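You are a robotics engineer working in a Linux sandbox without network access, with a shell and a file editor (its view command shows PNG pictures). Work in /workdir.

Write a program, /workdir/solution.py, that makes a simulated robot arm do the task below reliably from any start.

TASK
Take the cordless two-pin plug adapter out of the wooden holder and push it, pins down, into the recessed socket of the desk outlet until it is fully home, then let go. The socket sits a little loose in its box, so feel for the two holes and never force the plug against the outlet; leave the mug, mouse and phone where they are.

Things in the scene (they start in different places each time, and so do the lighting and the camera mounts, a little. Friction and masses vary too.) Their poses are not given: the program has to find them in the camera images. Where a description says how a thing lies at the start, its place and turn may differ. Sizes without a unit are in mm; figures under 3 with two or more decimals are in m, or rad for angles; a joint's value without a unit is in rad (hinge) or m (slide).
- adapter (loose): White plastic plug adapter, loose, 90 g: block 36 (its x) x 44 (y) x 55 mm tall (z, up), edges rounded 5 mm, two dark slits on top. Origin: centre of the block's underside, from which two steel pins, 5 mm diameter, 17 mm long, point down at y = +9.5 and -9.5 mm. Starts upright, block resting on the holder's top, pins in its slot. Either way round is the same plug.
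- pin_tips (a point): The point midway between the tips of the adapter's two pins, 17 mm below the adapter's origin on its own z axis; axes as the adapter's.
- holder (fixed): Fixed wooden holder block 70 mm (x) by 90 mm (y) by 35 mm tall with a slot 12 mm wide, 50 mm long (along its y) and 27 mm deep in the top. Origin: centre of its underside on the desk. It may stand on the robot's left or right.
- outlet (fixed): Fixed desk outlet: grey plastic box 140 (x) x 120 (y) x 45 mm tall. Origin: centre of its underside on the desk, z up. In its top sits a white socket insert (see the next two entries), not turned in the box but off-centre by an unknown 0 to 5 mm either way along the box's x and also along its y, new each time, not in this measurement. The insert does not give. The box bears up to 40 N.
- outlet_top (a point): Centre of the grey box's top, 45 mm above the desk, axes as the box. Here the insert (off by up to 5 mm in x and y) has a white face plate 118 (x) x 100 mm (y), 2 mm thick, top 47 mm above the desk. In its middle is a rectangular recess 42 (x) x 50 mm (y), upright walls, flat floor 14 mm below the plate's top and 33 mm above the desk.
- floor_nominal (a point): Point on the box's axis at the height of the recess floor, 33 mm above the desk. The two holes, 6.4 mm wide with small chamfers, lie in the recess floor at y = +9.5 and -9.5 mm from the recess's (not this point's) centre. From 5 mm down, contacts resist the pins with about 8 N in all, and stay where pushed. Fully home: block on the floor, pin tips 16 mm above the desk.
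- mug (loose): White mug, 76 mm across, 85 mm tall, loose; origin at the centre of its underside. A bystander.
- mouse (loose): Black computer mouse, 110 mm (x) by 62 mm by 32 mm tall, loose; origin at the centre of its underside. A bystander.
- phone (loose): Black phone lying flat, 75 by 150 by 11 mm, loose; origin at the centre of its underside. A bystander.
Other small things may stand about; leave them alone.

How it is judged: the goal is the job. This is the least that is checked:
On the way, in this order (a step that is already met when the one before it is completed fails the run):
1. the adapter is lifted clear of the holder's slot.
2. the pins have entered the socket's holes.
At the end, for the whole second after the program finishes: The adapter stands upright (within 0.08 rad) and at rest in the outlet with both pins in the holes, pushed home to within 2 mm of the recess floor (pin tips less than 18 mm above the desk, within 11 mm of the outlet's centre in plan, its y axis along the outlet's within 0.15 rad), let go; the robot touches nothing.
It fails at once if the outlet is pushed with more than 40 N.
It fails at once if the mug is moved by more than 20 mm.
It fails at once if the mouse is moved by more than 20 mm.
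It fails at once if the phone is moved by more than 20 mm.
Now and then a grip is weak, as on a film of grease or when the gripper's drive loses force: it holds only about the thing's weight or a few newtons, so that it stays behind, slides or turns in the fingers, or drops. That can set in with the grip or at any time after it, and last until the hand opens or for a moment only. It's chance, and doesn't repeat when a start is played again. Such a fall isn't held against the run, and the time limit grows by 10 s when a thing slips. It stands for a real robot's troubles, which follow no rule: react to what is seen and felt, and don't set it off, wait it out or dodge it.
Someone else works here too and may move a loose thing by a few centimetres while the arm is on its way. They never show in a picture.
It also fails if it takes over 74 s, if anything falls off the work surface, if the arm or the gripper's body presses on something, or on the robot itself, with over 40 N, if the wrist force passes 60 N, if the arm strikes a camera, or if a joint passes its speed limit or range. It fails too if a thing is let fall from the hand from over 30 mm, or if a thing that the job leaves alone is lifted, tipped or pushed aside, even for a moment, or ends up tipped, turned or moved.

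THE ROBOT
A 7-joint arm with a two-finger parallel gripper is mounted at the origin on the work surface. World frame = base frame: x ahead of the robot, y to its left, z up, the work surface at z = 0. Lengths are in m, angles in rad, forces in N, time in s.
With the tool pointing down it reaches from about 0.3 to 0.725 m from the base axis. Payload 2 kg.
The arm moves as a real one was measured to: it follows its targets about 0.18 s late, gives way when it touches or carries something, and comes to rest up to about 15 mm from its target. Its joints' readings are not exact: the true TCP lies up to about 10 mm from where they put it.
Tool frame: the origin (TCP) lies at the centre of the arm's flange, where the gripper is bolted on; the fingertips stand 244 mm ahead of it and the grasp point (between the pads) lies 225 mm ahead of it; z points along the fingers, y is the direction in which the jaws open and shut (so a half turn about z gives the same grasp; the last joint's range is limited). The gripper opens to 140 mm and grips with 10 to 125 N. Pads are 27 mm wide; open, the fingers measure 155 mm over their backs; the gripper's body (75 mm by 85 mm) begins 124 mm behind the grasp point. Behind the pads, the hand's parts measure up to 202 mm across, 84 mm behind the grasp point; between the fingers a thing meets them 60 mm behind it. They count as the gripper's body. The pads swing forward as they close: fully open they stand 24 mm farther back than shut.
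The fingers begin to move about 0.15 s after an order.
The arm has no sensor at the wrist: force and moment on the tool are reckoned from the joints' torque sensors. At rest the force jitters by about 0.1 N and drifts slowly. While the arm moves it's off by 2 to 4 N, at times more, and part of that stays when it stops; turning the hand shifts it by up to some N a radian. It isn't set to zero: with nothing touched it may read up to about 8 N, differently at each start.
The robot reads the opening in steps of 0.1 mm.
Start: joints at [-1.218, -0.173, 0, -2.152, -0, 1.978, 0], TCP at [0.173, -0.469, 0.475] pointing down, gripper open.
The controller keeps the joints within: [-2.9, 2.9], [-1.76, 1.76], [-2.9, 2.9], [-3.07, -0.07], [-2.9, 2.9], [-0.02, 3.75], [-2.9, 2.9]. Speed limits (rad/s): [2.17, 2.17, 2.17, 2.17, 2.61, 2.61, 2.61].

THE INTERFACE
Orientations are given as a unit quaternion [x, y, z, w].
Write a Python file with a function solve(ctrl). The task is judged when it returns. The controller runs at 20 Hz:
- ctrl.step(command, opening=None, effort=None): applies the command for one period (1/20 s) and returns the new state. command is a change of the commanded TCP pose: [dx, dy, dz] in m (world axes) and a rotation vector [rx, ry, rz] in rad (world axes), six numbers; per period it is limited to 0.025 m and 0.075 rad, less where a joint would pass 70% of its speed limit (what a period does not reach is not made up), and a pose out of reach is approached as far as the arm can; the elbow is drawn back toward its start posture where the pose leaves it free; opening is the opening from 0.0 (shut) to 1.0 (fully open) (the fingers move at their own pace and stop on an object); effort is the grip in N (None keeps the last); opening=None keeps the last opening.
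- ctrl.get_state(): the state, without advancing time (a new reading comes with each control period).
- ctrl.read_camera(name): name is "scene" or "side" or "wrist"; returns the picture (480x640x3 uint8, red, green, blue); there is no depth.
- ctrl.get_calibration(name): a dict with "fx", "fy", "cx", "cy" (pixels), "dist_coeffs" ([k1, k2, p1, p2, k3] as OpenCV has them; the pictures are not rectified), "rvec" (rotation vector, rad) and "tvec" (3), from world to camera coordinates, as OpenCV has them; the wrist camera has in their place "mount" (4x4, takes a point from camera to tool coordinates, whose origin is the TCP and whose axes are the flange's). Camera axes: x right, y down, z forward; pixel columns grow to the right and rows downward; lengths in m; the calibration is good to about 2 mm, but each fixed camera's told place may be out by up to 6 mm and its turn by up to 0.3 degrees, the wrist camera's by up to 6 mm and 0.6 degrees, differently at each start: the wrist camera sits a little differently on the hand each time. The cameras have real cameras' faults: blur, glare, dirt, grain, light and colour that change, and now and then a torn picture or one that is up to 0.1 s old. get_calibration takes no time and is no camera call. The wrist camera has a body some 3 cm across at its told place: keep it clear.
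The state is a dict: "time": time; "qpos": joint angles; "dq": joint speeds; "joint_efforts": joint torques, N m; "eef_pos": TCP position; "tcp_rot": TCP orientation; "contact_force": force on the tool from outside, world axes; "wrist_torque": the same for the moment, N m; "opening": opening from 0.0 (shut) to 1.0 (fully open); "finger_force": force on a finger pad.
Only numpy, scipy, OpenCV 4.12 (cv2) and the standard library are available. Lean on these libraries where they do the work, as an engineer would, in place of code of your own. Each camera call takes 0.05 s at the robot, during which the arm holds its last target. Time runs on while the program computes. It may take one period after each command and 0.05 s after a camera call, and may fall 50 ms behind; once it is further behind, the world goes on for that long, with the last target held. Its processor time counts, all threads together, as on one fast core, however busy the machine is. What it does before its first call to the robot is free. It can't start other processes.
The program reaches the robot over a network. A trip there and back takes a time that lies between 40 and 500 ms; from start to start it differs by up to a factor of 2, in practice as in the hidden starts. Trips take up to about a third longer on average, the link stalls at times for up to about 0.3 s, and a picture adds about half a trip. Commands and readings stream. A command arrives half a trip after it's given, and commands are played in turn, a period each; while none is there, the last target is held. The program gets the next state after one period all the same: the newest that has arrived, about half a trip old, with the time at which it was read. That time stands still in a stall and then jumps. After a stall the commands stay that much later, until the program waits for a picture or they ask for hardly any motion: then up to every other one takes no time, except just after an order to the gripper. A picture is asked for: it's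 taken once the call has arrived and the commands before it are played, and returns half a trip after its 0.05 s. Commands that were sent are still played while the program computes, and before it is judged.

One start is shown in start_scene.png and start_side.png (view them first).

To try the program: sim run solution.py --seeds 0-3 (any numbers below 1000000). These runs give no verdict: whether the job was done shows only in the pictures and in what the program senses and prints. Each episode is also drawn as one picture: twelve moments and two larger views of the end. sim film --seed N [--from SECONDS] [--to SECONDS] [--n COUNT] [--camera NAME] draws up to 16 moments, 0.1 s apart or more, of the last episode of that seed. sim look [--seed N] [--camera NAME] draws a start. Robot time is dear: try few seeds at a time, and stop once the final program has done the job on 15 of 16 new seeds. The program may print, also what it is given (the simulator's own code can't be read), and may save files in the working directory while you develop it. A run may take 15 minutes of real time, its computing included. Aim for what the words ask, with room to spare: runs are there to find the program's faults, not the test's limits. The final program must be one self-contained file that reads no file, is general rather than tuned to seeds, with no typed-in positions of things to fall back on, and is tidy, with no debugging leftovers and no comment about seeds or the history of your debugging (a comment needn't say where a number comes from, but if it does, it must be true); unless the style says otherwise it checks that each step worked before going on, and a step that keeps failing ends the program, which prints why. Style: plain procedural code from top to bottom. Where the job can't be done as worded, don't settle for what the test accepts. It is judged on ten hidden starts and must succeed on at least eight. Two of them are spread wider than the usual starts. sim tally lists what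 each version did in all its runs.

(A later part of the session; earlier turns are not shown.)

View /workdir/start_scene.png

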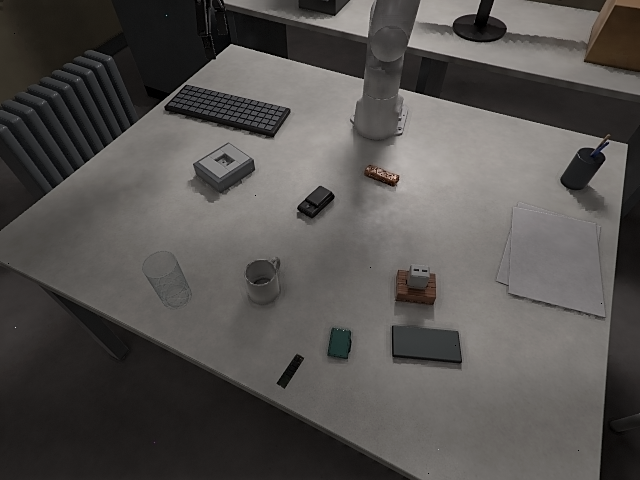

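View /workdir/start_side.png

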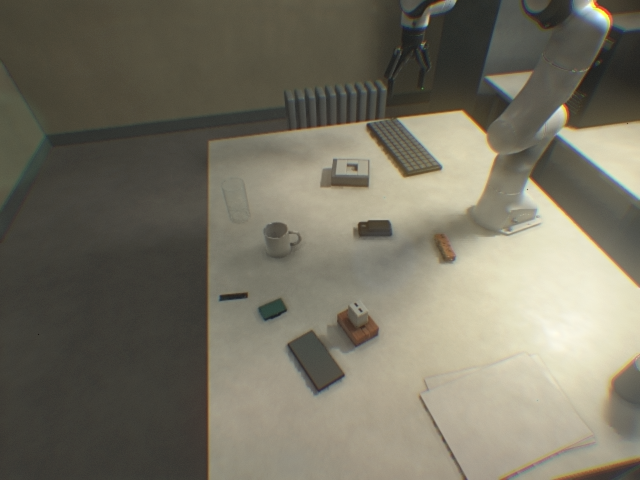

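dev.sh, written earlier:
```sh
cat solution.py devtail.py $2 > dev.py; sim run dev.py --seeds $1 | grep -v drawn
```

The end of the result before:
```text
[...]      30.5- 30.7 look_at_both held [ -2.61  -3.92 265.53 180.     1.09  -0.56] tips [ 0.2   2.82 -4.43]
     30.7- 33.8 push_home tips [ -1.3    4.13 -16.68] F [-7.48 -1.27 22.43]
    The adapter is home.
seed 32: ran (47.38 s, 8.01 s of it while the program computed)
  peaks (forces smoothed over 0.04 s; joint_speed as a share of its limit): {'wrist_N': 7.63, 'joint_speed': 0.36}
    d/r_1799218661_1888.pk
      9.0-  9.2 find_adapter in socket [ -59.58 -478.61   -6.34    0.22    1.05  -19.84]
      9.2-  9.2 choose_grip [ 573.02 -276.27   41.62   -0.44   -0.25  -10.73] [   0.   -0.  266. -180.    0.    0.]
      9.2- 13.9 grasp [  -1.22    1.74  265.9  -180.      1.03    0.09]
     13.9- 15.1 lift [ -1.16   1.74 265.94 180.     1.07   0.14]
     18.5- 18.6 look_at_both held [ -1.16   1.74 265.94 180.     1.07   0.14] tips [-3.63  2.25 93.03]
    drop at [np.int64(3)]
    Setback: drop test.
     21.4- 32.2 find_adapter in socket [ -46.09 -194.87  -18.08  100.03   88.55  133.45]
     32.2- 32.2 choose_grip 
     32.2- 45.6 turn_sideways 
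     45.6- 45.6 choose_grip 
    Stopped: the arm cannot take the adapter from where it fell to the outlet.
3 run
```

```bash
cd /workdir && cat -n solution.py | sed -n 1,430p
```

```bash
cd /workdir && cat -n solution.py | sed -n 430,900p; cat dev.sh devtail.py
```

```text
     1	"""Take the plug adapter out of its holder and push it home in the desk outlet.
     2	
     3	The fixed cameras find the holder and the outlet roughly. The wrist camera then fits
     4	edge models of the adapter and the socket, both in one picture, so that errors of the
     5	arm and of the camera mount cancel. Poses are 4x4 matrices; lengths are in metres.
     6	"""
     7	from types import SimpleNamespace
     8	
     9	import cv2
    10	import numpy as np
    11	from scipy.signal import find_peaks
    12	from scipy.spatial.transform import Rotation
    13	
    14	# The things. The socket's frame lies in the middle of the recess floor.
    15	BLOCK = np.array([0.036, 0.044, 0.055])
    16	PIN_LENGTH = 0.017
    17	PIN_Y = 0.0095
    18	SEAM_HEIGHT = 0.0114
    19	SLIT = (0.006, 0.012)
    20	HOLDER = np.array([0.070, 0.090, 0.035])
    21	BOX = np.array([0.140, 0.120, 0.045])
    22	PLATE = (0.118, 0.100)
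    23	RECESS = (0.042, 0.050)
    24	RECESS_DEPTH = 0.014
    25	FLOOR_HEIGHT = 0.033
    26	
    27	# The arm: modified Denavit-Hartenberg rows (a, d, alpha), its springs and its friction.
    28	LINKS = [(0, 0.333, 0), (0, 0, -90), (0, 0.316, 90), (0.0825, 0, 90),
    29	         (-0.0825, 0.384, -90), (0, 0, 90), (0.088, 0.107, 90)]
    30	JOINT_STIFFNESS = np.diag([40.0, 30, 50, 25, 35, 25, 10])
    31	TOOL_STIFFNESS = np.diag([400.0, 400, 400, 15, 15, 15])
    32	JOINT_FRICTION = np.array([0.5, 1.3, 0.6, 1.35, 0.5, 0.45, 0.55])
    33	JOINT_LOW = np.array([-2.9, -1.76, -2.9, -3.07, -2.9, -0.02, -2.9])
    34	JOINT_HIGH = np.array([2.9, 1.76, 2.9, -0.07, 2.9, 3.75, 2.9])
    35	LAG = 0.27                # from a command to the reading of its effect
    36	PERIOD = 0.05
    37	
    38	STROKE = 0.140
    39	OPEN = 0.55
    40	GRIP_FORCE = 80.0
    41	GRIP_REACH = 0.266        # from the flange to the underside of the held block
    42	TRAVEL_HEIGHT = 0.166     # of the fingertips; the held pins then clear the mug
    43	HOVER = 0.095             # of the pin tips over the recess floor, after the carry
    44	PROBE_STEP = 0.0018       # between the places at which the pins try for the holes
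    45	SEAT_FORCE = 20.0
    46	
    47	PLAN_CELL = 0.0025
    48	PLAN_ORIGIN = np.array([0.15, -0.60])
    49	PLAN_SHAPE = (280, 480)
    50	
    51	
    52	class Failure(Exception):
    53	    """A step failed in a way that trying again will not mend."""
    54	
    55	
    56	class Setback(Exception):
    57	    """A step failed; the adapter has to be let go, found and gripped afresh."""
    58	
    59	
    60	# ---------------------------------------------------------------- poses
    61	
    62	def pose(position=(0, 0, 0), rotvec=(0, 0, 0)):
    63	    T = np.eye(4)
    64	    T[:3, :3] = cv2.Rodrigues(np.array(rotvec, float))[0]
    65	    T[:3, 3] = position
    66	    return T
    67	
    68	
    69	def inverse(T):
    70	    return np.linalg.inv(T)
    71	
    72	
    73	def transform(T, points):
    74	    return points @ T[:3, :3].T + T[:3, 3]
    75	
    76	
    77	def difference(A, B):
    78	    """Shift and rotation vector, in world axes, that take B to A."""
    79	    return np.r_[A[:3, 3] - B[:3, 3], Rotation.from_matrix(A[:3, :3] @ B[:3, :3].T).as_rotvec()]
    80	
    81	
    82	def displaced(T, change):
    83	    out = pose(T[:3, 3] + change[:3], change[3:])
    84	    out[:3, :3] = out[:3, :3] @ T[:3, :3]
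    85	    return out
    86	
    87	
    88	def raised(T, height):
    89	    return pose((0, 0, height)) @ T
    90	
    91	
    92	def facing_out(T):
    93	    """Of an upright thing's two equivalent frames, the one whose x points away from the robot."""
    94	    return T if T[0, 0] >= 0 else T @ HALF_TURN
    95	
    96	
    97	def box_corners(size, bottom=0.0):
    98	    return np.array([[a * size[0] / 2, b * size[1] / 2, bottom + c * size[2]]
    99	                     for c in (0, 1) for a, b in ((1, 1), (-1, 1), (-1, -1), (1, -1))])
   100	
   101	
   102	GRASP = pose((0, 0, GRIP_REACH), (np.pi, 0, 0))     # the flange in the adapter's frame
   103	PIN_TIPS = pose((0, 0, -PIN_LENGTH))
   104	FINGERTIPS = pose((0, 0, 0.244))
   105	PADS = pose((0, 0, 0.225))
   106	HALF_TURN = pose(rotvec=(0, 0, np.pi))
   107	UP = np.array([0, 0, 1.0])
   108	
   109	
   110	# ---------------------------------------------------------------- the arm
   111	
   112	def flange(state):
   113	    return pose(state["eef_pos"], Rotation.from_quat(state["tcp_rot"]).as_rotvec())
   114	
   115	
   116	def kinematics(q):
   117	    """The flange's pose and its Jacobian."""
   118	    T, axes, origins = np.eye(4), [], []
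   119	    for (a, d, alpha), angle in zip(LINKS, q):
   120	        T = T @ pose((a, 0, 0), (np.radians(alpha), 0, 0)) @ pose((0, 0, d), (0, 0, angle))
   121	        axes.append(T[:3, 2])
   122	        origins.append(T[:3, 3])
   123	    return T, np.vstack([np.cross(axes, T[:3, 3] - np.array(origins)).T, np.transpose(axes)])
   124	
   125	
   126	def path(start, goal, speed=0.3):
   127	    """Flange poses, one a period, that take the fingertips smoothly along a straight line."""
   128	    change = difference(goal @ FINGERTIPS, start @ FINGERTIPS)
   129	    seconds = 1.5 * max(np.linalg.norm(change[:3]) / speed, np.linalg.norm(change[3:]) / 0.85, 0.3)
   130	    for u in np.linspace(0, 1, round(seconds / PERIOD) + 1)[1:]:
   131	        yield displaced(start @ FINGERTIPS, change * u * u * (3 - 2 * u)) @ inverse(FINGERTIPS)
   132	
   133	
   134	def can_follow(q, goals):
   135	    """Whether the joints stay within their ranges and speeds on the way through the goals."""
   136	    for goal in goals:
   137	        start = kinematics(q)[0]
   138	        if np.linalg.norm(difference(goal, start)[3:]) > 2.9:     # might go either way round
   139	            return False
   140	        for target in path(start, goal, 0.2):
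   141	            T, J = kinematics(q)
   142	            step = np.linalg.pinv(J) @ difference(target, T)
   143	            q = q + step
   144	            if np.abs(step).max() > 0.07 or (q < JOINT_LOW + 0.12).any() or (q > JOINT_HIGH - 0.12).any():
   145	                return False
   146	    return True
   147	
   148	
   149	def send(arm, target, **gripper):
   150	    """One control period toward the target pose."""
   151	    change = difference(target, arm.target)
   152	    change /= max(1, np.linalg.norm(change[:3]) / 0.024, np.linalg.norm(change[3:]) / 0.06)
   153	    arm.state = arm.ctrl.step(change, **gripper)
   154	    arm.target = displaced(arm.target, change)
   155	
   156	
   157	def wait(arm, seconds, **gripper):
   158	    for _ in range(round(seconds / PERIOD)):
   159	        send(arm, arm.target, **gripper)
   160	
   161	
   162	def move(arm, goal, speed=0.3, stop=None, **gripper):
   163	    """Move through free space. Halts and returns False once stop() holds."""
   164	    arm.integral[:] = 0
   165	    for target in path(arm.target, goal, speed):
   166	        send(arm, target, **gripper)
   167	        if stop is not None and stop():
   168	            return False
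   169	    return True
   170	
   171	
   172	def at_height(T, height):
   173	    """The flange pose shifted up or down so that the fingertips are at the height."""
   174	    return raised(T, height - (T @ FINGERTIPS)[2, 3])
   175	
   176	
   177	def approach(arm, goal):
   178	    """Slow move that backs off, and returns False, if the hand meets something or loses its load."""
   179	    start, force = arm.target, arm.state["contact_force"]
   180	    arrived = move(arm, goal, 0.1,
   181	                   lambda: hand_empty(arm) or np.linalg.norm(arm.state["contact_force"] - force) > 14)
   182	    if not arrived:
   183	        move(arm, start, 0.1)
   184	    come_to_rest(arm)
   185	    return arrived
   186	
   187	
   188	def come_to_rest(arm):
   189	    wait(arm, 0.2)
   190	    for _ in range(24):
   191	        if np.abs(kinematics(arm.state["qpos"])[1][:3] @ arm.state["dq"]).max() < 0.006:
   192	            break
   193	        wait(arm, PERIOD)
   194	
   195	
   196	def spring_offset(J, torque):
   197	    """How far the target must lead the flange for the arm's springs to give this torque."""
   198	    return J @ np.linalg.solve(JOINT_STIFFNESS + J.T @ TOOL_STIFFNESS @ J, torque)
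   199	
   200	
   201	def servo_step(arm, goal, press=0.0, at=None):
   202	    """One period of fine control, which adds the torque that joint friction takes away.
   203	
   204	    With a point `at`, the height is left to the arm's spring and the point is pressed
   205	    down with `press` newtons more.
   206	    """
   207	    J = kinematics(arm.state["qpos"])[1]
   208	    error = difference(goal, flange(arm.state)) - LAG * J @ arm.state["dq"]
   209	    torque = np.zeros(7)
   210	    if at is not None:
   211	        error[2] = 0
   212	        force = np.array([0, 0, -press])
   213	        torque = J.T @ np.r_[force, np.cross(at - arm.state["eef_pos"], force)]
   214	    angles = np.linalg.pinv(J) @ error
   215	    arm.integral += 0.075 * (JOINT_STIFFNESS + J.T @ TOOL_STIFFNESS @ J) @ np.clip(angles, -0.007, 0.007)
   216	    arm.integral = np.clip(arm.integral, -1.5 * JOINT_FRICTION, 1.5 * JOINT_FRICTION)
   217	    direction = np.clip((angles - np.clip(angles, -2e-4, 2e-4)) / 1e-3, -1, 1)
   218	    torque = torque + arm.integral + 0.8 * JOINT_FRICTION * direction
   219	    send(arm, displaced(goal, spring_offset(J, torque) - 0.2 * error))
   220	
   221	
   222	def settle(arm, goal, tolerance):
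   223	    """Bring the fingertips to within about the tolerance of where the goal puts them, and stop."""
   224	    rest, good = difference(flange(arm.state), goal), 0
   225	    for k in range(38):
   226	        servo_step(arm, displaced(goal, rest * max(0, 1 - (k + 1) / 8)))
   227	        error = difference(goal @ FINGERTIPS, flange(arm.state) @ FINGERTIPS)
   228	        near = np.linalg.norm(error * [1, 1, 0.5, 0.05, 0.05, 0.03]) < tolerance
   229	        good = good + 1 if near else 0
   230	        if good == 3:
   231	            break
   232	    send(arm, displaced(goal, spring_offset(kinematics(arm.state["qpos"])[1], arm.integral)))
   233	    come_to_rest(arm)
   234	
   235	
   236	def width_held(arm):
   237	    return arm.state["opening"] * STROKE
   238	
   239	
   240	def hand_empty(arm):
   241	    return width_held(arm) < BLOCK[0] - 0.008
   242	
   243	
   244	def grip_weak(arm):
   245	    return arm.state["finger_force"] < 0.5 * GRIP_FORCE
   246	
   247	
   248	def close_hand(arm):
   249	    wait(arm, 0.5, opening=0.0, effort=GRIP_FORCE)
   250	    for _ in range(15):
   251	        before = arm.state["opening"]
   252	        wait(arm, 0.15)
   253	        if before < OPEN - 0.03 and abs(arm.state["opening"] - before) < 0.002:
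   254	            return
   255	    raise Setback("the hand does not close")
   256	
   257	
   258	def let_go(arm):
   259	    """Take the load off the arm, open the hand and draw it up."""
   260	    come_to_rest(arm)
   261	    move(arm, flange(arm.state))
   262	    wait(arm, 0.3, opening=OPEN)
   263	    for _ in range(40):
   264	        if arm.state["opening"] > OPEN - 0.03:
   265	            break
   266	        wait(arm, PERIOD)
   267	    else:
   268	        raise Failure("the hand does not open")
   269	    move(arm, at_height(arm.target, 0.135), 0.12)
   270	    come_to_rest(arm)
   271	
   272	
   273	# ---------------------------------------------------------------- cameras
   274	
   275	def take_picture(arm, name="wrist"):
   276	    calibration = arm.ctrl.get_calibration(name)
   277	    image = arm.ctrl.read_camera(name)
   278	    arm.state = arm.ctrl.get_state()
   279	    if name == "wrist":
   280	        camera = flange(arm.state) @ np.asarray(calibration["mount"])
   281	    else:
   282	        camera = inverse(pose(calibration["tvec"], calibration["rvec"]))
   283	    return SimpleNamespace(image=image, calibration=calibration, camera=camera,
   284	                           flange=flange(arm.state), opening=width_held(arm))
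   285	
   286	
   287	def project(view, points):
   288	    """Pixels of world points; quicker than cv2.projectPoints, which also builds a Jacobian."""
   289	    c = view.calibration
   290	    k1, k2, p1, p2, k3 = c["dist_coeffs"]
   291	    local = transform(inverse(view.camera), points)
   292	    x, y = local[..., 0] / local[..., 2], local[..., 1] / local[..., 2]
   293	    r = x * x + y * y
   294	    gain = 1 + r * (k1 + r * (k2 + r * k3))
   295	    u = x * gain + 2 * p1 * x * y + p2 * (r + 2 * x * x)
   296	    v = y * gain + 2 * p2 * x * y + p1 * (r + 2 * y * y)
   297	    return np.stack([c["fx"] * u + c["cx"], c["fy"] * v + c["cy"]], -1)
   298	
   299	
   300	# ---------------------------------------------------------------- rough places, from the fixed cameras
   301	
   302	def plan_view(view, height):
   303	    """The picture as seen from straight above, true at the given height."""
   304	    xy = PLAN_ORIGIN + PLAN_CELL * np.moveaxis(np.indices(PLAN_SHAPE), 0, -1)
   305	    pixels = project(view, np.dstack([xy, np.full(PLAN_SHAPE, height)])).astype(np.float32)
   306	    return cv2.remap(view.image, pixels, None, cv2.INTER_LINEAR,
   307	                     borderMode=cv2.BORDER_REPLICATE).astype(np.float32)
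   308	
   309	
   310	def plan_template(view, T, height, parts, half):
   311	    """Convex parts (corners, shade) of a thing at T, drawn as plan_view would show them."""
   312	    canvas = np.full((2 * half + 1, 2 * half + 1), 128, np.uint8)
   313	    eye = view.camera[:3, 3]
   314	    for corners, shade in parts:
   315	        rays = transform(T, corners) - eye
   316	        xy = eye[:2] + rays[:, :2] * (height - eye[2]) / rays[:, 2:]
   317	        cells = ((xy - T[:2, 3]) / PLAN_CELL + half)[:, ::-1]
   318	        hull = cv2.convexHull(np.round(16 * cells).astype(np.int32))
   319	        cv2.fillConvexPoly(canvas, hull, shade, cv2.LINE_AA, 4)
   320	    return canvas.astype(np.float32)
   321	
   322	
   323	def peaks(score, count, spacing=24):
   324	    score = score.copy()
   325	    for _ in range(count):
   326	        i, j = np.unravel_index(score.argmax(), score.shape)
   327	        score[max(i - spacing, 0):i + spacing, max(j - spacing, 0):j + spacing] = score.min()
   328	        yield np.array([i, j])
   329	
   330	
   331	def rank_places(views, maps, cells, height, parts, half, sharpen=lambda a: a):
   332	    """Match a thing's template in all views near each cell; poses on the desk, best first."""
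   333	    slack, found = 14, []
   334	    yaws = np.radians(np.arange(-90, 90, 7.5))
   335	    for cell in cells:
   336	        xy = PLAN_ORIGIN + PLAN_CELL * cell
   337	        scores = np.zeros((len(yaws), 2 * slack + 1, 2 * slack + 1))
   338	        for view, plan in zip(views, maps):
   339	            window = cv2.getRectSubPix(plan, (2 * (half + slack) + 1,) * 2, cell[::-1].astype(float))
   340	            for score, yaw in zip(scores, yaws):
   341	                template = sharpen(plan_template(view, pose((*xy, 0), (0, 0, yaw)), height, parts, half))
   342	                match = cv2.matchTemplate(window, template, cv2.TM_CCOEFF_NORMED)
   343	                score += cv2.blur(cv2.dilate(match, np.ones((5, 5))), (3, 3)) / len(views)
   344	        k, i, j = np.unravel_index(scores.argmax(), scores.shape)
   345	        xy = xy + PLAN_CELL * (np.array([i, j]) - slack)
   346	        found.append((scores.max(), pose((*xy, 0), (0, 0, yaws[k]))))
   347	    places = []
   348	    for _, T in sorted(found, key=lambda f: -f[0]):
   349	        apart = all(np.linalg.norm(T[:2, 3] - other[:2, 3]) > 0.04 for other in places)
   350	        if apart and 0.25 < np.linalg.norm(T[:2, 3]) < 0.8:
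   351	            places.append(T)
   352	    return places
   353	
   354	
   355	def band_pass(image):
   356	    return cv2.GaussianBlur(image, (0, 0), 0.8) - cv2.GaussianBlur(image, (0, 0), 4)
   357	
   358	
   359	def outlet_places(views):
   360	    """The outlet is a light plate with a darker middle on a grey box."""
   361	    parts = [(box_corners(BOX), 50), (box_corners((*PLATE, 0), BOX[2]), 170),
   362	             (box_corners((*RECESS, 0), BOX[2]), 100)]
   363	    maps = [band_pass(np.log(plan_view(view, BOX[2]).mean(2) + 10)) for view in views]
   364	    half, best = 44, -1
   365	    for yaw in np.radians(np.arange(0, 180, 12)):
   366	        T = pose((0.5, 0, 0), (0, 0, yaw))
   367	        score = 0
   368	        for view, plan in zip(views, maps):
   369	            template = band_pass(plan_template(view, T, BOX[2], parts, half))
   370	            match = cv2.matchTemplate(np.pad(plan, half), template, cv2.TM_CCOEFF_NORMED)
   371	            score = score + cv2.dilate(match, np.ones((5, 5)))
   372	        best = np.maximum(best, score)
   373	    return rank_places(views, maps, peaks(best, 4), BOX[2], parts, half, band_pass)
   374	
   375	
   376	def holder_places(views):
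   377	    """The holder is a block that is redder than the desk, partly hidden by the adapter."""
   378	    parts = [(box_corners(HOLDER), 255), (box_corners(BLOCK, HOLDER[2]), 128)]
   379	    maps = []
   380	    for view in views:
   381	        colour = np.log(cv2.GaussianBlur(plan_view(view, HOLDER[2]), (0, 0), 0.8) + 8)
   382	        red = colour[..., 0] - colour[..., 1:].mean(2)
   383	        desk = cv2.medianBlur(cv2.resize(red, None, fx=0.05, fy=0.05, interpolation=cv2.INTER_AREA), 5)
   384	        maps.append(np.clip(red - cv2.resize(desk, PLAN_SHAPE[::-1]), 0, 0.35))
   385	    shared = cv2.blur(np.min([cv2.blur(plan, (9, 9)) for plan in maps], 0), (21, 21))
   386	    return rank_places(views, maps, peaks(shared, 5), HOLDER[2], parts, 32)
   387	
   388	
   389	# ---------------------------------------------------------------- exact poses, from the wrist camera
   390	# An edge model has rows (point, tangent, sign) and runs anticlockwise round what it outlines.
   391	# The sign is +1 where the inside is lighter, -1 where it is darker, 0 where it may be either.
   392	
   393	def edge(start, end, sign, spacing):
   394	    length = np.linalg.norm(end - start)
   395	    tangent = (end - start) / length
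   396	    along = np.linspace(0.001, length - 0.001, max(2, round(length / spacing)))
   397	    return np.c_[start + along[:, None] * tangent, np.tile([*tangent, sign], (len(along), 1))]
   398	
   399	
   400	def rectangle(size, centre, sign, spacing):
   401	    corners = box_corners((*size, 0))[:4] + centre
   402	    return np.vstack([edge(corners[i - 1], corners[i], sign, spacing) for i in range(4)])
   403	
   404	
   405	def outline(size, radius, eye, sign, spacing):
   406	    """The silhouette, from the eye, of a box whose edges are rounded in two facets each."""
   407	    half, axes, edges = size / 2 - radius, np.eye(3), []
   408	    for k in range(3):
   409	        i, j = (k + 1) % 3, (k + 2) % 3
   410	        for a, b in ((1, 1), (-1, 1), (-1, -1), (1, -1)):
   411	            middle = axes[2] * size[2] / 2 + a * half[i] * axes[i] + b * half[j] * axes[j]
   412	            sight = (eye - middle) * (1 - axes[k])
   413	            shortening = np.linalg.norm(sight) / np.linalg.norm(eye - middle)
   414	            sight /= np.linalg.norm(sight)
   415	            for way in (axes[k], -axes[k]):
   416	                normal = np.cross(way, sight)
   417	                if a * normal[i] > 0 and b * normal[j] > 0:
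   418	                    angle = np.pi / 4 * np.round(np.arctan2(normal[j], normal[i]) * 4 / np.pi)
   419	                    centre = middle + radius * (np.cos(angle) * axes[i] + np.sin(angle) * axes[j])
   420	                    edges.append(edge(centre - way * half[k], centre + way * half[k], sign, spacing / shortening))
   421	    return np.vstack(edges)
   422	
   423	
   424	def socket_edges(eye):
   425	    """The recess and the plate, less those of the plate's edges that show their thickness."""
   426	    plate = rectangle(PLATE, RECESS_DEPTH * UP, 1, 0.003)
   427	    sight = eye - plate[:, :3]
   428	    crisp = np.sum(sight * np.cross(plate[:, 3:6], UP), 1) < 0.2 * sight[:, 2]
   429	    return np.vstack([plate[crisp], rectangle(RECESS, RECESS_DEPTH * UP, -1, 0.003)])
   430
```

```text
   430	
   431	
   432	def holder_edges(eye):
   433	    return outline(HOLDER, 0.002, eye, 0, 0.004)
   434	
   435	
   436	def facing_side(eye):
   437	    """Unit vectors out of the adapter's side that faces the eye, and across that side."""
   438	    out = np.eye(3)[np.argmax(np.abs(eye[:2]) - BLOCK[:2] / 2)]
   439	    out = out * np.sign(out @ eye)
   440	    return out, np.cross(out, UP)
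   441	
   442	
   443	def seam(eye, spacing):
   444	    """The thin dark line round the adapter, as two edges about two pixels apart."""
   445	    out, across = facing_side(eye)
   446	    middle = out * (BLOCK / 2 + 0.0002) + SEAM_HEIGHT * UP
   447	    distance = np.linalg.norm(eye - middle)
   448	    facing = (eye - middle) @ out / distance
   449	    if facing < 0.15:
   450	        return []
   451	    half = distance / 600 / facing
   452	    return [edge(middle + way * (half * UP - 0.015 * across), middle + way * (half * UP + 0.015 * across),
   453	                 -1, spacing) for way in (-1, 1)]
   454	
   455	
   456	def slit_edges(eye):
   457	    return np.vstack([rectangle(SLIT, (0, y, BLOCK[2]), -1, 0.001) for y in (-PIN_Y, PIN_Y)])
   458	
   459	
   460	def adapter_edges(eye):
   461	    return np.vstack([outline(BLOCK, 0.005, eye, 0, 0.0015), slit_edges(eye)])
   462	
   463	
   464	def adapter_fine_edges(eye):
   465	    return np.vstack([adapter_edges(eye)] + seam(eye, 0.003))
   466	
   467	
   468	def fallen_edges(eye):
   469	    """The adapter from the side: a light block with its seam and its pins."""
   470	    across = facing_side(eye)[1]
   471	    pins = [edge(middle + way * 0.005 * UP, middle - way * 0.005 * UP, -1, 0.002)
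   472	            for way in (-1, 1) for y in (-PIN_Y, PIN_Y)
   473	            for middle in [np.array([0, y, -0.011]) + way * 0.0025 * across]]
   474	    return np.vstack([outline(BLOCK, 0.005, eye, 1, 0.002)] + pins + seam(eye, 0.002))
   475	
   476	
   477	def visible_edges(view, model, T, hidden):
   478	    """The model's rows that show in the picture, their pixels and their inward normals."""
   479	    edges = model((inverse(T) @ view.camera)[:3, 3])
   480	    pixels = project(view, transform(T, edges[:, :3]))
   481	    tangent = project(view, transform(T, edges[:, :3] + 1e-4 * edges[:, 3:6])) - pixels
   482	    normal = tangent[:, ::-1] * [1, -1] / np.linalg.norm(tangent, axis=1, keepdims=True)
   483	    shown = (pixels > 4).all(1) & (pixels < np.array(view.image.shape[1::-1]) - 5).all(1)
   484	    for corners in hidden:
   485	        hull = cv2.convexHull(project(view, corners).astype(np.float32))
   486	        shown &= [cv2.pointPolygonTest(hull, p, True) < -4 for p in pixels.tolist()]
   487	    return edges[shown], pixels[shown], normal[shown]
   488	
   489	
   490	def edge_strength(slope, sign):
   491	    either = np.sqrt(np.einsum("...i,...i", slope, slope) / 3)
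   492	    return np.where(sign == 0, either, np.maximum(slope @ np.full(3, 1 / 3, slope.dtype) * sign, 0))
   493	
   494	
   495	def smoothed(view, sigma):
   496	    """The picture with even noise and a standard exposure."""
   497	    image = np.sqrt(view.image.astype(np.float32) + 4)
   498	    return cv2.GaussianBlur(image, (0, 0), sigma) * (13 / float(image[::8, ::8].mean()))
   499	
   500	
   501	def search_pose(view, model, guesses, reach, hidden=()):
   502	    """Slide each guess over the picture, by up to `reach` pixels; (score, pose), best first."""
   503	    image = smoothed(view, 2.0)
   504	    du, dv = cv2.Sobel(image, -1, 1, 0, scale=1 / 8), cv2.Sobel(image, -1, 0, 1, scale=1 / 8)
   505	    steps = np.arange(-reach, reach + 1, 3)
   506	    shifts = np.stack(np.meshgrid(steps, steps), -1).reshape(-1, 2)
   507	    found = []
   508	    for T in guesses:
   509	        edges, pixels, normal = (a[::2] for a in visible_edges(view, model, T, hidden))
   510	        if len(edges) < 12:
   511	            continue
   512	        at = (pixels + shifts[:, None]).astype(np.float32)
   513	        normal = normal.astype(np.float32)
   514	        slope = (cv2.remap(du, at, None, cv2.INTER_NEAREST) * normal[:, :1]
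   515	                 + cv2.remap(dv, at, None, cv2.INTER_NEAREST) * normal[:, 1:])
   516	        score = np.tanh(edge_strength(slope, edges[:, 6].astype(np.float32)) / 0.25).mean(1)
   517	        centre = transform(T, edges[:, :3].mean(0))
   518	        per_metre = (project(view, centre + 1e-3 * np.eye(3)[:2]) - project(view, centre)).T * 1e3
   519	        shift = np.linalg.solve(per_metre, shifts[score.argmax()])
   520	        found.append((score.max(), pose((*shift, 0)) @ T))
   521	    return sorted(found, key=lambda f: -f[0])
   522	
   523	
   524	def refine_pose(view, model, T, tilt, hidden=(), reaches=(7, 5, 3, 2)):
   525	    """Fit the model to nearby edges, `tilt` being how far off its roll and pitch may be.
   526	
   527	    Returns the pose and the share of the model that lies on an edge.
   528	    """
   529	    image, start = smoothed(view, 0.7), T
   530	    prior = 1 / np.square([0.01, 0.01, 0.01, *np.broadcast_to(tilt, 2), 0.1])
   531	    for reach in reaches:
   532	        edges, pixels, normal = visible_edges(view, model, T, hidden)
   533	        if len(edges) < 24:
   534	            return T, 0.0
   535	        steps = np.arange(-reach - 1, reach + 1.1, 0.5)
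   536	        lines = pixels[:, None] + steps[:, None] * normal[:, None]
   537	        sideways = (normal[:, ::-1] * [1, -1])[:, None]
   538	        profile = sum(cv2.remap(image, (lines + s * sideways).astype(np.float32), None, cv2.INTER_CUBIC,
   539	                                borderMode=cv2.BORDER_REPLICATE) for s in (-1.5, 0, 1.5)) / 3
   540	        strength = edge_strength(profile[:, 2:] - profile[:, :-2], edges[:, 6:])
   541	        left, mid, right, steps = strength[:, :-2], strength[:, 1:-1], strength[:, 2:], steps[2:-2]
   542	        merit = mid * (mid > left) * (mid >= right) * np.exp(-0.5 * (steps / reach) ** 2)
   543	        best = np.arange(len(edges)), merit.argmax(1)
   544	        seen = merit[best] > 0.08
   545	        bend = np.minimum((left - 2 * mid + right)[best], -1e-6)
   546	        offset = seen * (steps[best[1]] + 0.25 * (left - right)[best] / bend)
   547	        marks = pixels + offset[:, None] * normal
   548	
   549	        def misfit(T):
   550	            return np.sum((project(view, transform(T, edges[:, :3])) - marks) * normal, 1)
   551	
   552	        error = misfit(T)
   553	        J = np.stack([misfit(T @ pose(d[:3], d[3:])) - error for d in 1e-5 * np.eye(6)], 1) / 1e-5
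   554	        # Shading shifts the outline of a rounded body; sharp edges of known sign count more.
   555	        trust = seen * np.minimum(mid[best] / 0.4, 1) * np.where(edges[:, 6] == 0, 0.2, 2)
   556	        for _ in range(4):
   557	            weight = trust / (1 + (4 * error / reach) ** 2)
   558	            drift = difference(inverse(start) @ T, np.eye(4))
   559	            step = np.linalg.solve(J.T @ (weight[:, None] * J) + np.diag(prior),
   560	                                   -J.T @ (weight * error) - prior * drift)
   561	            T = T @ pose(step[:3], step[3:])
   562	            error = misfit(T)
   563	    return T, np.average(seen & (np.abs(error) < 1), weights=1 + np.abs(edges[:, 6]))
   564	
   565	
   566	def turned(T, limit, step=0.06):
   567	    count = round(limit / step)
   568	    return [displaced(T, np.array([0, 0, 0, 0, 0, k * step])) for k in range(-count, count + 1)]
   569	
   570	
   571	def fit_pose(view, model, guesses, reach, tilt, hidden=(), tries=1, least=0.6):
   572	    """The pose near one of the guesses that fits the picture well, or None."""
   573	    fits = [refine_pose(view, model, T, tilt, hidden)
   574	            for _, T in search_pose(view, model, guesses, reach, hidden)[:tries]]
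   575	    T, share = max(fits, key=lambda f: f[1], default=(None, 0))
   576	    return T if share > least else None
   577	
   578	
   579	def fit_adapter(view, guesses, reach, tilt, tries=1):
   580	    """An outline alone is easily mistaken, so the two slits have to show as well."""
   581	    T = fit_pose(view, adapter_edges, guesses, reach, tilt, tries=tries, least=0.55)
   582	    if T is None or refine_pose(view, slit_edges, T, 0.001, reaches=(2,))[1] < 0.87:
   583	        return None
   584	    # The seam lies close to the block's lower edge, so it is only sought close by.
   585	    return refine_pose(view, adapter_fine_edges, T, tilt, reaches=(2, 1.5))[0]
   586	
   587	
   588	def lean_to_seam(view, T):
   589	    """Correct a fit that has the slits right but not the lean.
   590	
   591	    The seam is the first dark line down the side that faces the camera. A fit is left
   592	    as it is unless that line shows clearly.
   593	    """
   594	    out, across = facing_side((inverse(T) @ view.camera)[:3, 3])
   595	    line = out * BLOCK / 2 + SEAM_HEIGHT * UP + np.linspace(-0.012, 0.012, 9)[:, None] * across
   596	    sight = (inverse(T) @ view.camera)[:3, 3] - line[4]
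   597	    angles = np.arange(0.1, 0.8, 0.004)      # between that side and the line of sight
   598	    leans = [T @ pose(BLOCK * UP, (angle - np.arctan2(sight @ out, sight[2])) * across) @ pose(-BLOCK * UP)
   599	             for angle in angles]
   600	    pixels = project(view, np.array([transform(lean, line) for lean in leans])).astype(np.float32)
   601	    grey = cv2.remap(smoothed(view, 0.7).mean(2), pixels, None, cv2.INTER_LINEAR)
   602	    n = max(1, round(2.5 / np.linalg.norm(np.diff(pixels[:, 4], axis=0), axis=1).mean()))
   603	    darkness = np.median(np.minimum(grey[:-2 * n], grey[2 * n:]) - grey[n:-n], axis=1)
   604	    lines = find_peaks(darkness, height=0.12, distance=n)[0]
   605	    if len(lines) == 0 or darkness[lines[0]] < 0.4:
   606	        return T
   607	    return refine_pose(view, adapter_fine_edges, leans[lines[0] + n], 0.005, reaches=(3, 2))[0]
   608	
   609	
   610	def observe(arm, fit):
   611	    """Fit a wrist picture, taking up to three in case one is spoilt."""
   612	    for _ in range(3):
   613	        found = fit(take_picture(arm))
   614	        if found is not None:
   615	            return found
   616	    return None
   617	
   618	
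   619	def fingers(view):
   620	    """Generous convex covers of the two fingers."""
   621	    return [transform(view.flange @ pose((0, side * (view.opening / 2 + 0.012), 0)),
   622	                      box_corners((0.04, 0.036, 0.15), 0.10)) for side in (-1, 1)]
   623	
   624	
   625	def fit_socket(view, socket, adapter):
   626	    hidden = fingers(view) + [transform(adapter, box_corners(BLOCK))]
   627	    return fit_pose(view, socket_edges, [socket], 24, 0.02, hidden)
   628	
   629	
   630	def fit_held(view, held):
   631	    """The adapter's pose in the hand: near where it was, or else slid or turned on the pads."""
   632	    tilt = np.where(np.abs(held[1, :2]) > 0.7, 0.015, 0.001)    # the pads leave one axis free
   633	    adapter = fit_adapter(view, [view.flange @ held], 24, tilt)
   634	    if adapter is None:
   635	        guesses = [view.flange @ PADS @ pose((0, 0, slide), (0, turn, 0)) @ inverse(PADS) @ held
   636	                   for slide in (-0.012, 0, 0.012, 0.024) for turn in np.arange(-0.6, 0.61, 0.15)]
   637	        adapter = fit_adapter(view, guesses, 30, 5 * tilt, tries=4)
   638	    return None if adapter is None else inverse(view.flange) @ adapter
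   639	
   640	
   641	def fit_standing(view, guess):
   642	    """The adapter on its pins near the guess, upright or leaning."""
   643	    adapter = fit_adapter(view, turned(guess, 0.3), 60, 0.01, tries=2)
   644	    if adapter is None:
   645	        guesses = [T @ pose((0, 0, lift), (roll, pitch, 0)) for T in turned(guess, 0.4, 0.2)
   646	                   for lift in (0, 0.015) for roll in (-0.25, 0, 0.25) for pitch in (-0.25, 0, 0.25)]
   647	        adapter = fit_adapter(view, guesses, 60, 0.1, tries=5)
   648	    return None if adapter is None else lean_to_seam(view, adapter)
   649	
   650	
   651	def lying(point, heading, side):
   652	    """The adapter lying over a point of a level surface, its x (side 0) or y (side 1) vertical."""
   653	    return (pose(point + [0, 0, BLOCK[side] / 2], (0, 0, heading)) @ pose(rotvec=(0, np.pi / 2, 0))
   654	            @ pose((0, 0, -BLOCK[2] / 2), (0, 0, side * np.pi / 2)))
   655	
   656	
   657	def fit_fallen(view, socket, holder):
   658	    """The adapter on its side under the hand: on the outlet, on the holder or on the desk."""
   659	    below = pose((*(view.flange @ FINGERTIPS)[:2, 3], holder[2, 3]))
   660	    surfaces = [(socket @ pose((0, 0, RECESS_DEPTH)), BOX), (holder @ pose(HOLDER * UP), HOLDER)]
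   661	    points = [below[:3, 3] + (x, y, 0) for x in (-0.075, 0, 0.075) for y in (-0.075, 0, 0.075)]
   662	    points += [top[:3, 3] for top, _ in surfaces if np.linalg.norm(top[:2, 3] - below[:2, 3]) < 0.15]
   663	    guesses = [lying(point, heading, side) for point in points for side in (0, 1)
   664	               for heading in np.radians(np.arange(0, 360, 15))]
   665	    T = fit_pose(view, fallen_edges, guesses, 48, 0.05, fingers(view), tries=12, least=0.78)
   666	    if T is None:
   667	        return None
   668	    # The distance of so faint an outline is unsure: follow the line of sight down to a surface.
   669	    side, eye = int(abs(T[2, 1]) > abs(T[2, 0])), view.camera[:3, 3]
   670	    sight = transform(T, BLOCK * [0, 0, 0.5]) - eye
   671	    for top, size in surfaces + [(below, np.ones(3))]:
   672	        middle = eye + sight * (top[2, 3] + BLOCK[side] / 2 - eye[2]) / sight[2]
   673	        if (np.abs(transform(inverse(top), middle)[:2]) < size[:2] / 2).all():
   674	            return lying(middle - [0, 0, BLOCK[side] / 2], np.arctan2(T[1, 2], T[0, 2]), side)
   675	    return None
   676	
   677	
   678	# ---------------------------------------------------------------- steps of the job
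   679	
   680	def above(T):
   681	    """The flange pointing straight down at travel height over an upright thing."""
   682	    yaw = np.arctan2(T[1, 0], T[0, 0])
   683	    return at_height(pose(T[:3, 3], (0, 0, yaw)) @ GRASP, TRAVEL_HEIGHT)
   684	
   685	
   686	def survey(arm, places, model, height, name):
   687	    """Visit the likely places in turn until the wrist camera confirms the thing."""
   688	    for place in places[:3]:
   689	        move(arm, above(place), opening=OPEN)
   690	        come_to_rest(arm)
   691	        for limit, tries in ((0.18, 2), (np.pi / 2, 4)):
   692	            guesses = turned(raised(place, height), limit)
   693	            found = observe(arm, lambda view: fit_pose(view, model, guesses, 42, 0.02, fingers(view), tries))
   694	            if found is not None:
   695	                return facing_out(found)
   696	    raise Failure(f"the {name} was not found")
   697	
   698	
   699	def slanted_pick(adapter, slant, way_round):
   700	    """The flange pose that grips a lying adapter, the hand leaning back over its top end."""
   701	    skyward = np.round(adapter[2, :3]) * [1, 1, 0]      # all in the adapter's frame
   702	    y = way_round * np.cross(UP, skyward)
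   703	    z = -UP * np.sin(slant) - skyward * np.cos(slant)
   704	    between_pads = UP * (0.043 if slant else BLOCK[2] / 2) + skyward * (0.032 - BLOCK / 2)
   705	    hand = pose(between_pads, Rotation.from_matrix(np.c_[np.cross(y, z), y, z]).as_rotvec())
   706	    return adapter @ hand @ inverse(PADS)
   707	
   708	
   709	def choose_grip(arm, adapter, socket):
   710	    """The adapter's frame and the pose in the hand to grip it at, or None if out of reach.
   711	
   712	    A standing adapter is gripped from above. A lying one is gripped aslant, so that the
   713	    hand slants the other way once the pins point down.
   714	    """
   715	    if adapter[2, 2] > 0.7:
   716	        return facing_out(adapter), inverse(GRASP)
   717	    for way_round, slant in ((-1, 45), (1, 62), (-1, 51), (1, 54), (1, 45)):    # best view of the pins first
   718	        pick = slanted_pick(adapter, np.radians(slant), way_round)
   719	        over = at_height(pick, TRAVEL_HEIGHT)
   720	        for frame in (adapter, adapter @ HALF_TURN):
   721	            held = inverse(pick) @ frame
   722	            plug = [plug_goal(socket, held, (0, 0, z)) for z in (HOVER, -PIN_LENGTH)]
   723	            if can_follow(arm.state["qpos"], [over, pick, over] + plug):
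   724	                return frame, held
   725	    return None
   726	
   727	
   728	def turn_sideways(arm, adapter, things):
   729	    """Turn a lying adapter to point left or right, at the nearer thing, so that there is room behind."""
   730	    nearer = min(things, key=lambda T: np.linalg.norm(T[:3, 3] - adapter[:3, 3]))
   731	    pins = -adapter[:2, 2]
   732	    turn = np.sign(nearer[1, 3] - adapter[1, 3]) * np.sign(pins[0]) * np.pi / 2 - np.arctan(pins[1] / pins[0])
   733	    pick = facing_out(slanted_pick(adapter, 0, 1))
   734	    place = displaced(pick, np.array([0, 0, 0, 0, 0, turn]))
   735	    move(arm, raised(pick, 0.08), opening=OPEN)
   736	    if not approach(arm, raised(pick, 0.004)):
   737	        raise Setback("the hand met something on its way to the adapter")
   738	    settle(arm, pick, 0.003)
   739	    close_hand(arm)
   740	    if hand_empty(arm) or grip_weak(arm):
   741	        raise Setback("the fallen adapter is not held")
   742	    move(arm, raised(pick, 0.02))
   743	    move(arm, raised(place, 0.02))
   744	    approach(arm, place)
   745	    let_go(arm)
   746	    return place @ inverse(pick) @ adapter
   747	
   748	
   749	def grasp(arm, adapter, held):
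   750	    """Grip the adapter so that it lies at about `held` in the hand; returns how it does lie."""
   751	    goal = adapter @ inverse(held)
   752	    if np.linalg.norm(difference(goal, arm.target) * [1, 1, 0, 0.1, 0.1, 0.1]) > 0.04:
   753	        move(arm, at_height(arm.target, TRAVEL_HEIGHT))
   754	        move(arm, at_height(goal, TRAVEL_HEIGHT), 0.2)
   755	        come_to_rest(arm)
   756	    for back, tolerance in ((0.05, 0.004), (0.0, 0.002)):
   757	        goal = adapter @ inverse(held) @ pose((0, 0, -back))
   758	        if not approach(arm, goal):
   759	            raise Setback("the hand met something on its way to the adapter")
   760	        settle(arm, goal, tolerance)
   761	        adapter = observe(arm, lambda view: fit_adapter(view, turned(adapter, 0.12), 72, 0.01, tries=2))
   762	        if adapter is None:
   763	            raise Setback("the adapter is no longer where it was")
   764	    if np.linalg.norm(difference(adapter, flange(arm.state) @ held)[:3]) > 0.005:
   765	        settle(arm, adapter @ inverse(held), 0.002)
   766	    close_hand(arm)
   767	    held = look_in_hand(arm, held)
   768	    if held is None:
   769	        raise Setback("the adapter does not lie between the pads as it should")
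   770	    if grip_weak(arm):
   771	        raise Setback("the grip is weak")
   772	    return held
   773	
   774	
   775	def look_in_hand(arm, held):
   776	    if hand_empty(arm):
   777	        raise Setback("the adapter is not in the hand")
   778	    return observe(arm, lambda view: fit_held(view, held))
   779	
   780	
   781	def lift(arm, held):
   782	    """Lift the pins clear, and put the adapter back if the grip does not hold."""
   783	    start = flange(arm.state)
   784	    move(arm, raised(arm.target, 0.04), 0.08, lambda: grip_weak(arm))
   785	    come_to_rest(arm)
   786	    now = look_in_hand(arm, held)
   787	    if now is not None and not grip_weak(arm):
   788	        slip = difference(now, held)
   789	        if np.linalg.norm(slip[:3]) < 0.005 and np.linalg.norm(slip[3:]) < 0.1:
   790	            return now
   791	    back = start if now is None else start @ held @ inverse(now)
   792	    settle(arm, at_height(back, (flange(arm.state) @ FINGERTIPS)[2, 3]), 0.002)
   793	    approach(arm, back)
   794	    raise Setback("the grip gave way as the adapter was lifted")
   795	
   796	
   797	def carry(arm, socket, held):
   798	    speed = 0.3 if held[2, 2] < -0.95 else 0.2
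   799	    for goal in (at_height(arm.target, TRAVEL_HEIGHT), plug_goal(socket, held, (0, 0, HOVER))):
   800	        if not move(arm, goal, speed, lambda: hand_empty(arm)):
   801	            raise Setback("the adapter fell out of the hand")
   802	    come_to_rest(arm)
   803	    if np.linalg.norm(difference(arm.target, flange(arm.state))[:3]) > 0.05:
   804	        raise Failure("the arm did not get to the outlet")
   805	
   806	
   807	def pin_tips(arm, socket, held):
   808	    """Where the pin tips are, in the socket's frame."""
   809	    return (inverse(socket) @ flange(arm.state) @ held @ PIN_TIPS)[:3, 3]
   810	
   811	
   812	def plug_goal(socket, held, tips):
   813	    """The flange pose that puts the pin tips there, the adapter square to the socket."""
   814	    return socket @ pose(tips) @ inverse(held @ PIN_TIPS)
   815	
   816	
   817	def in_holes(tips, depth=0.003):
   818	    return tips[2] < -depth and np.linalg.norm(tips[:2]) < 0.005
   819	
   820	
   821	def look_at_both(arm, socket, held):
   822	    """The socket, and the adapter in the hand, from one picture."""
   823	    def fit(view):
   824	        now = fit_held(view, held)
   825	        seen = None if now is None else fit_socket(view, socket, view.flange @ now)
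   826	        if seen is None:
   827	            return None
   828	        # The white block shows poorly on the white plate: unless it has moved, the old fit is better.
   829	        tops = project(view, np.array([transform(view.flange @ T, BLOCK * [0, 0, 1]) for T in (held, now)]))
   830	        moved = np.linalg.norm(tops[1] - tops[0])
   831	        if moved > 3:
   832	            now = inverse(view.flange) @ lean_to_seam(view, view.flange @ now)
   833	        return seen, now if moved > 1 else held
   834	
   835	    found = None if hand_empty(arm) else observe(arm, fit)
   836	    if found is None:
   837	        look_in_hand(arm, held)
   838	        return socket, held
   839	    return found
   840	
   841	
   842	def touch(arm, socket, held, xy):
   843	    """Lower the pins gently; whether they sink in rather than stop on the floor."""
   844	    height = pin_tips(arm, socket, held)[2]
   845	    for k in range(round((height + 0.005) / 0.0003) + 10):
   846	        servo_step(arm, plug_goal(socket, held, (*xy, max(height - 0.0003 * k, -0.005))))
   847	        if in_holes(pin_tips(arm, socket, held)):
   848	            come_to_rest(arm)
   849	            return True
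   850	    arm.integral[:] = 0
   851	    return False
   852	
   853	
   854	def enter_holes(arm, socket, held):
   855	    """From above the outlet, feel for the holes: where they are seen to be, then round about."""
   856	    for _ in range(3):
   857	        socket, held = look_at_both(arm, socket, held)
   858	        if approach(arm, plug_goal(socket, held, (0, 0, 0.009))):
   859	            break
   860	    else:
   861	        raise Failure("something is in the way of the pins")
   862	    for xy in PROBE_STEP * np.array([(0, 0), (0, -1), (0, 1), (-1, 0), (1, 0),
   863	                                     (-1, -1), (1, -1), (1, 1), (-1, 1)]):
   864	        settle(arm, plug_goal(socket, held, (*xy, 0.004)), 0.0015)
   865	        socket, held = look_at_both(arm, socket, held)
   866	        if np.linalg.norm(pin_tips(arm, socket, held) - (*xy, 0.004)) > 0.002:
   867	            settle(arm, plug_goal(socket, held, (*xy, 0.004)), 0.001)
   868	        if touch(arm, socket, held, xy):
   869	            socket, held = look_at_both(arm, socket, held)
   870	            if in_holes(pin_tips(arm, socket, held), 0.0025):
   871	                return socket, held
   872	    raise Setback("the pins do not find the holes")
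   873	
   874	
   875	def push_home(arm, socket, held):
   876	    """Press with a slowly rising force until the block stops firmly on the floor."""
   877	    if grip_weak(arm):
   878	        raise Setback("the grip is too weak to push with")
   879	    zero, start = arm.state["contact_force"][2], pin_tips(arm, socket, held)
   880	    forces = []
   881	    for k in range(75):
   882	        tips = (*start[:2], max(start[2] - 0.0005 * k, -PIN_LENGTH))
   883	        servo_step(arm, plug_goal(socket, held, tips), min(0.4 * k, SEAT_FORCE + 2), socket[:3, 3])
   884	        forces.append(arm.state["contact_force"][2] - zero)
   885	        slid = pin_tips(arm, socket, held)[2] < -PIN_LENGTH - 0.005
   886	        if slid or grip_weak(arm) or np.mean(forces[-3:]) > SEAT_FORCE:
   887	            break
   888	    firm = np.mean(forces[-3:]) > 0.7 * SEAT_FORCE and not slid
   889	    depth = pin_tips(arm, socket, held)[2]
   890	    send(arm, flange(arm.state))
   891	    if not firm or depth > -PIN_LENGTH + 0.003:
   892	        raise Setback("the push did not end on the floor of the recess")
   893	
   894	
   895	def is_home(arm, socket):
   896	    """Whether the top of the released adapter is where it has to be with the block on the floor."""
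   897	    def fit(view):
   898	        seen = fit_socket(view, socket, socket)
   899	        adapter = None if seen is None else fit_pose(view, slit_edges, [seen], 12, 0.001, least=0.87)
   900	        return None if adapter is None else (inverse(seen) @ adapter)[:3, 3]
cat solution.py devtail.py $2 > dev.py; sim run dev.py --seeds $1 | grep -v drawn

import pickle as _pk, time as _tm, traceback as _tb
import warnings; warnings.simplefilter('ignore',UserWarning)
np.set_printoptions(suppress=True,linewidth=200,precision=2)
def _six(T): return np.r_[T[:3,3]*1000,Rotation.from_matrix(T[:3,:3]).as_euler('xyz',degrees=True)]
def show(n,T): print(n,None if T is None else _six(T))
_solve=solve; _refine=refine_pose; _take=take_picture
_D=dict(log=[],views=[],fits=[])
def take_picture(arm,name='wrist'):
    v=_take(arm,name); v.name=name; v.state=arm.state; v.idx=len(_D['views']); _D['views'].append(v); return v
def refine_pose(view,model,T,*a,**k):
    r=_refine(view,model,T,*a,**k); _D['fits'].append((view.idx,model.__name__,T,r[0],r[1],a,k)); return r
class _C:
    def __init__(s,c): s.c=c
    def __getattr__(s,n): return getattr(s.c,n)
    def step(s,d,**k):
        r=s.c.step(d,**k); _D['log'].append((np.array(d),k,r)); return r
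def solve(ctrl):
    name=f'd/r_{_tm.time():.0f}_{abs(ctrl.get_state()['contact_force'][0])*1000:.0f}.pk'; print(name)
    try: _solve(_C(ctrl))
    except Exception: print(_tb.format_exc())
    finally:
        print('shares',' '.join(f"{f[0]}{f[1][:2]}{f[4]:.2f}" for f in _D['fits'] if f[1] not in('adapter_fine_edges','fallen_edges') and (f[1]!='slit_edges' or f[4]<.97)))
        _pk.dump(_D,open(name,'wb'))

def _wrap(n):
    f=globals()[n]
    def g(arm,*a,**k):
        t0=arm.state['time']
        try: r=f(arm,*a,**k)
        except BaseException as e:
            print(f"{t0:5.1f}-{arm.state['time']:5.1f} {n} !{e} ff={arm.state['finger_force']:.0f} w={width_held(arm)*1e3:.1f}"); raise
        x=''
        if n in('grasp','lift'): x=_six(r)
        if n=='survey': x=_six(r)
        if n=='choose_grip' and r: x=f'{_six(r[0])} {_six(r[1])}'
        if n=='look_at_both': x=f"held {_six(r[1])} tips {pin_tips(arm,*r)*1e3}"
        if n in('touch','push_home'): x=f"tips {pin_tips(arm,*a[:2])*1e3} F {arm.state['contact_force']}"
        if n=='find_adapter': x=f"in socket {_six(inverse(a[0])@r)}"
        print(f"{t0:5.1f}-{arm.state['time']:5.1f} {n} {x}"); return r
    globals()[n]=g
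for _n in('turn_sideways','choose_grip','survey','grasp','lift','carry','look_at_both','touch','push_home','find_adapter'): _wrap(_n)
```

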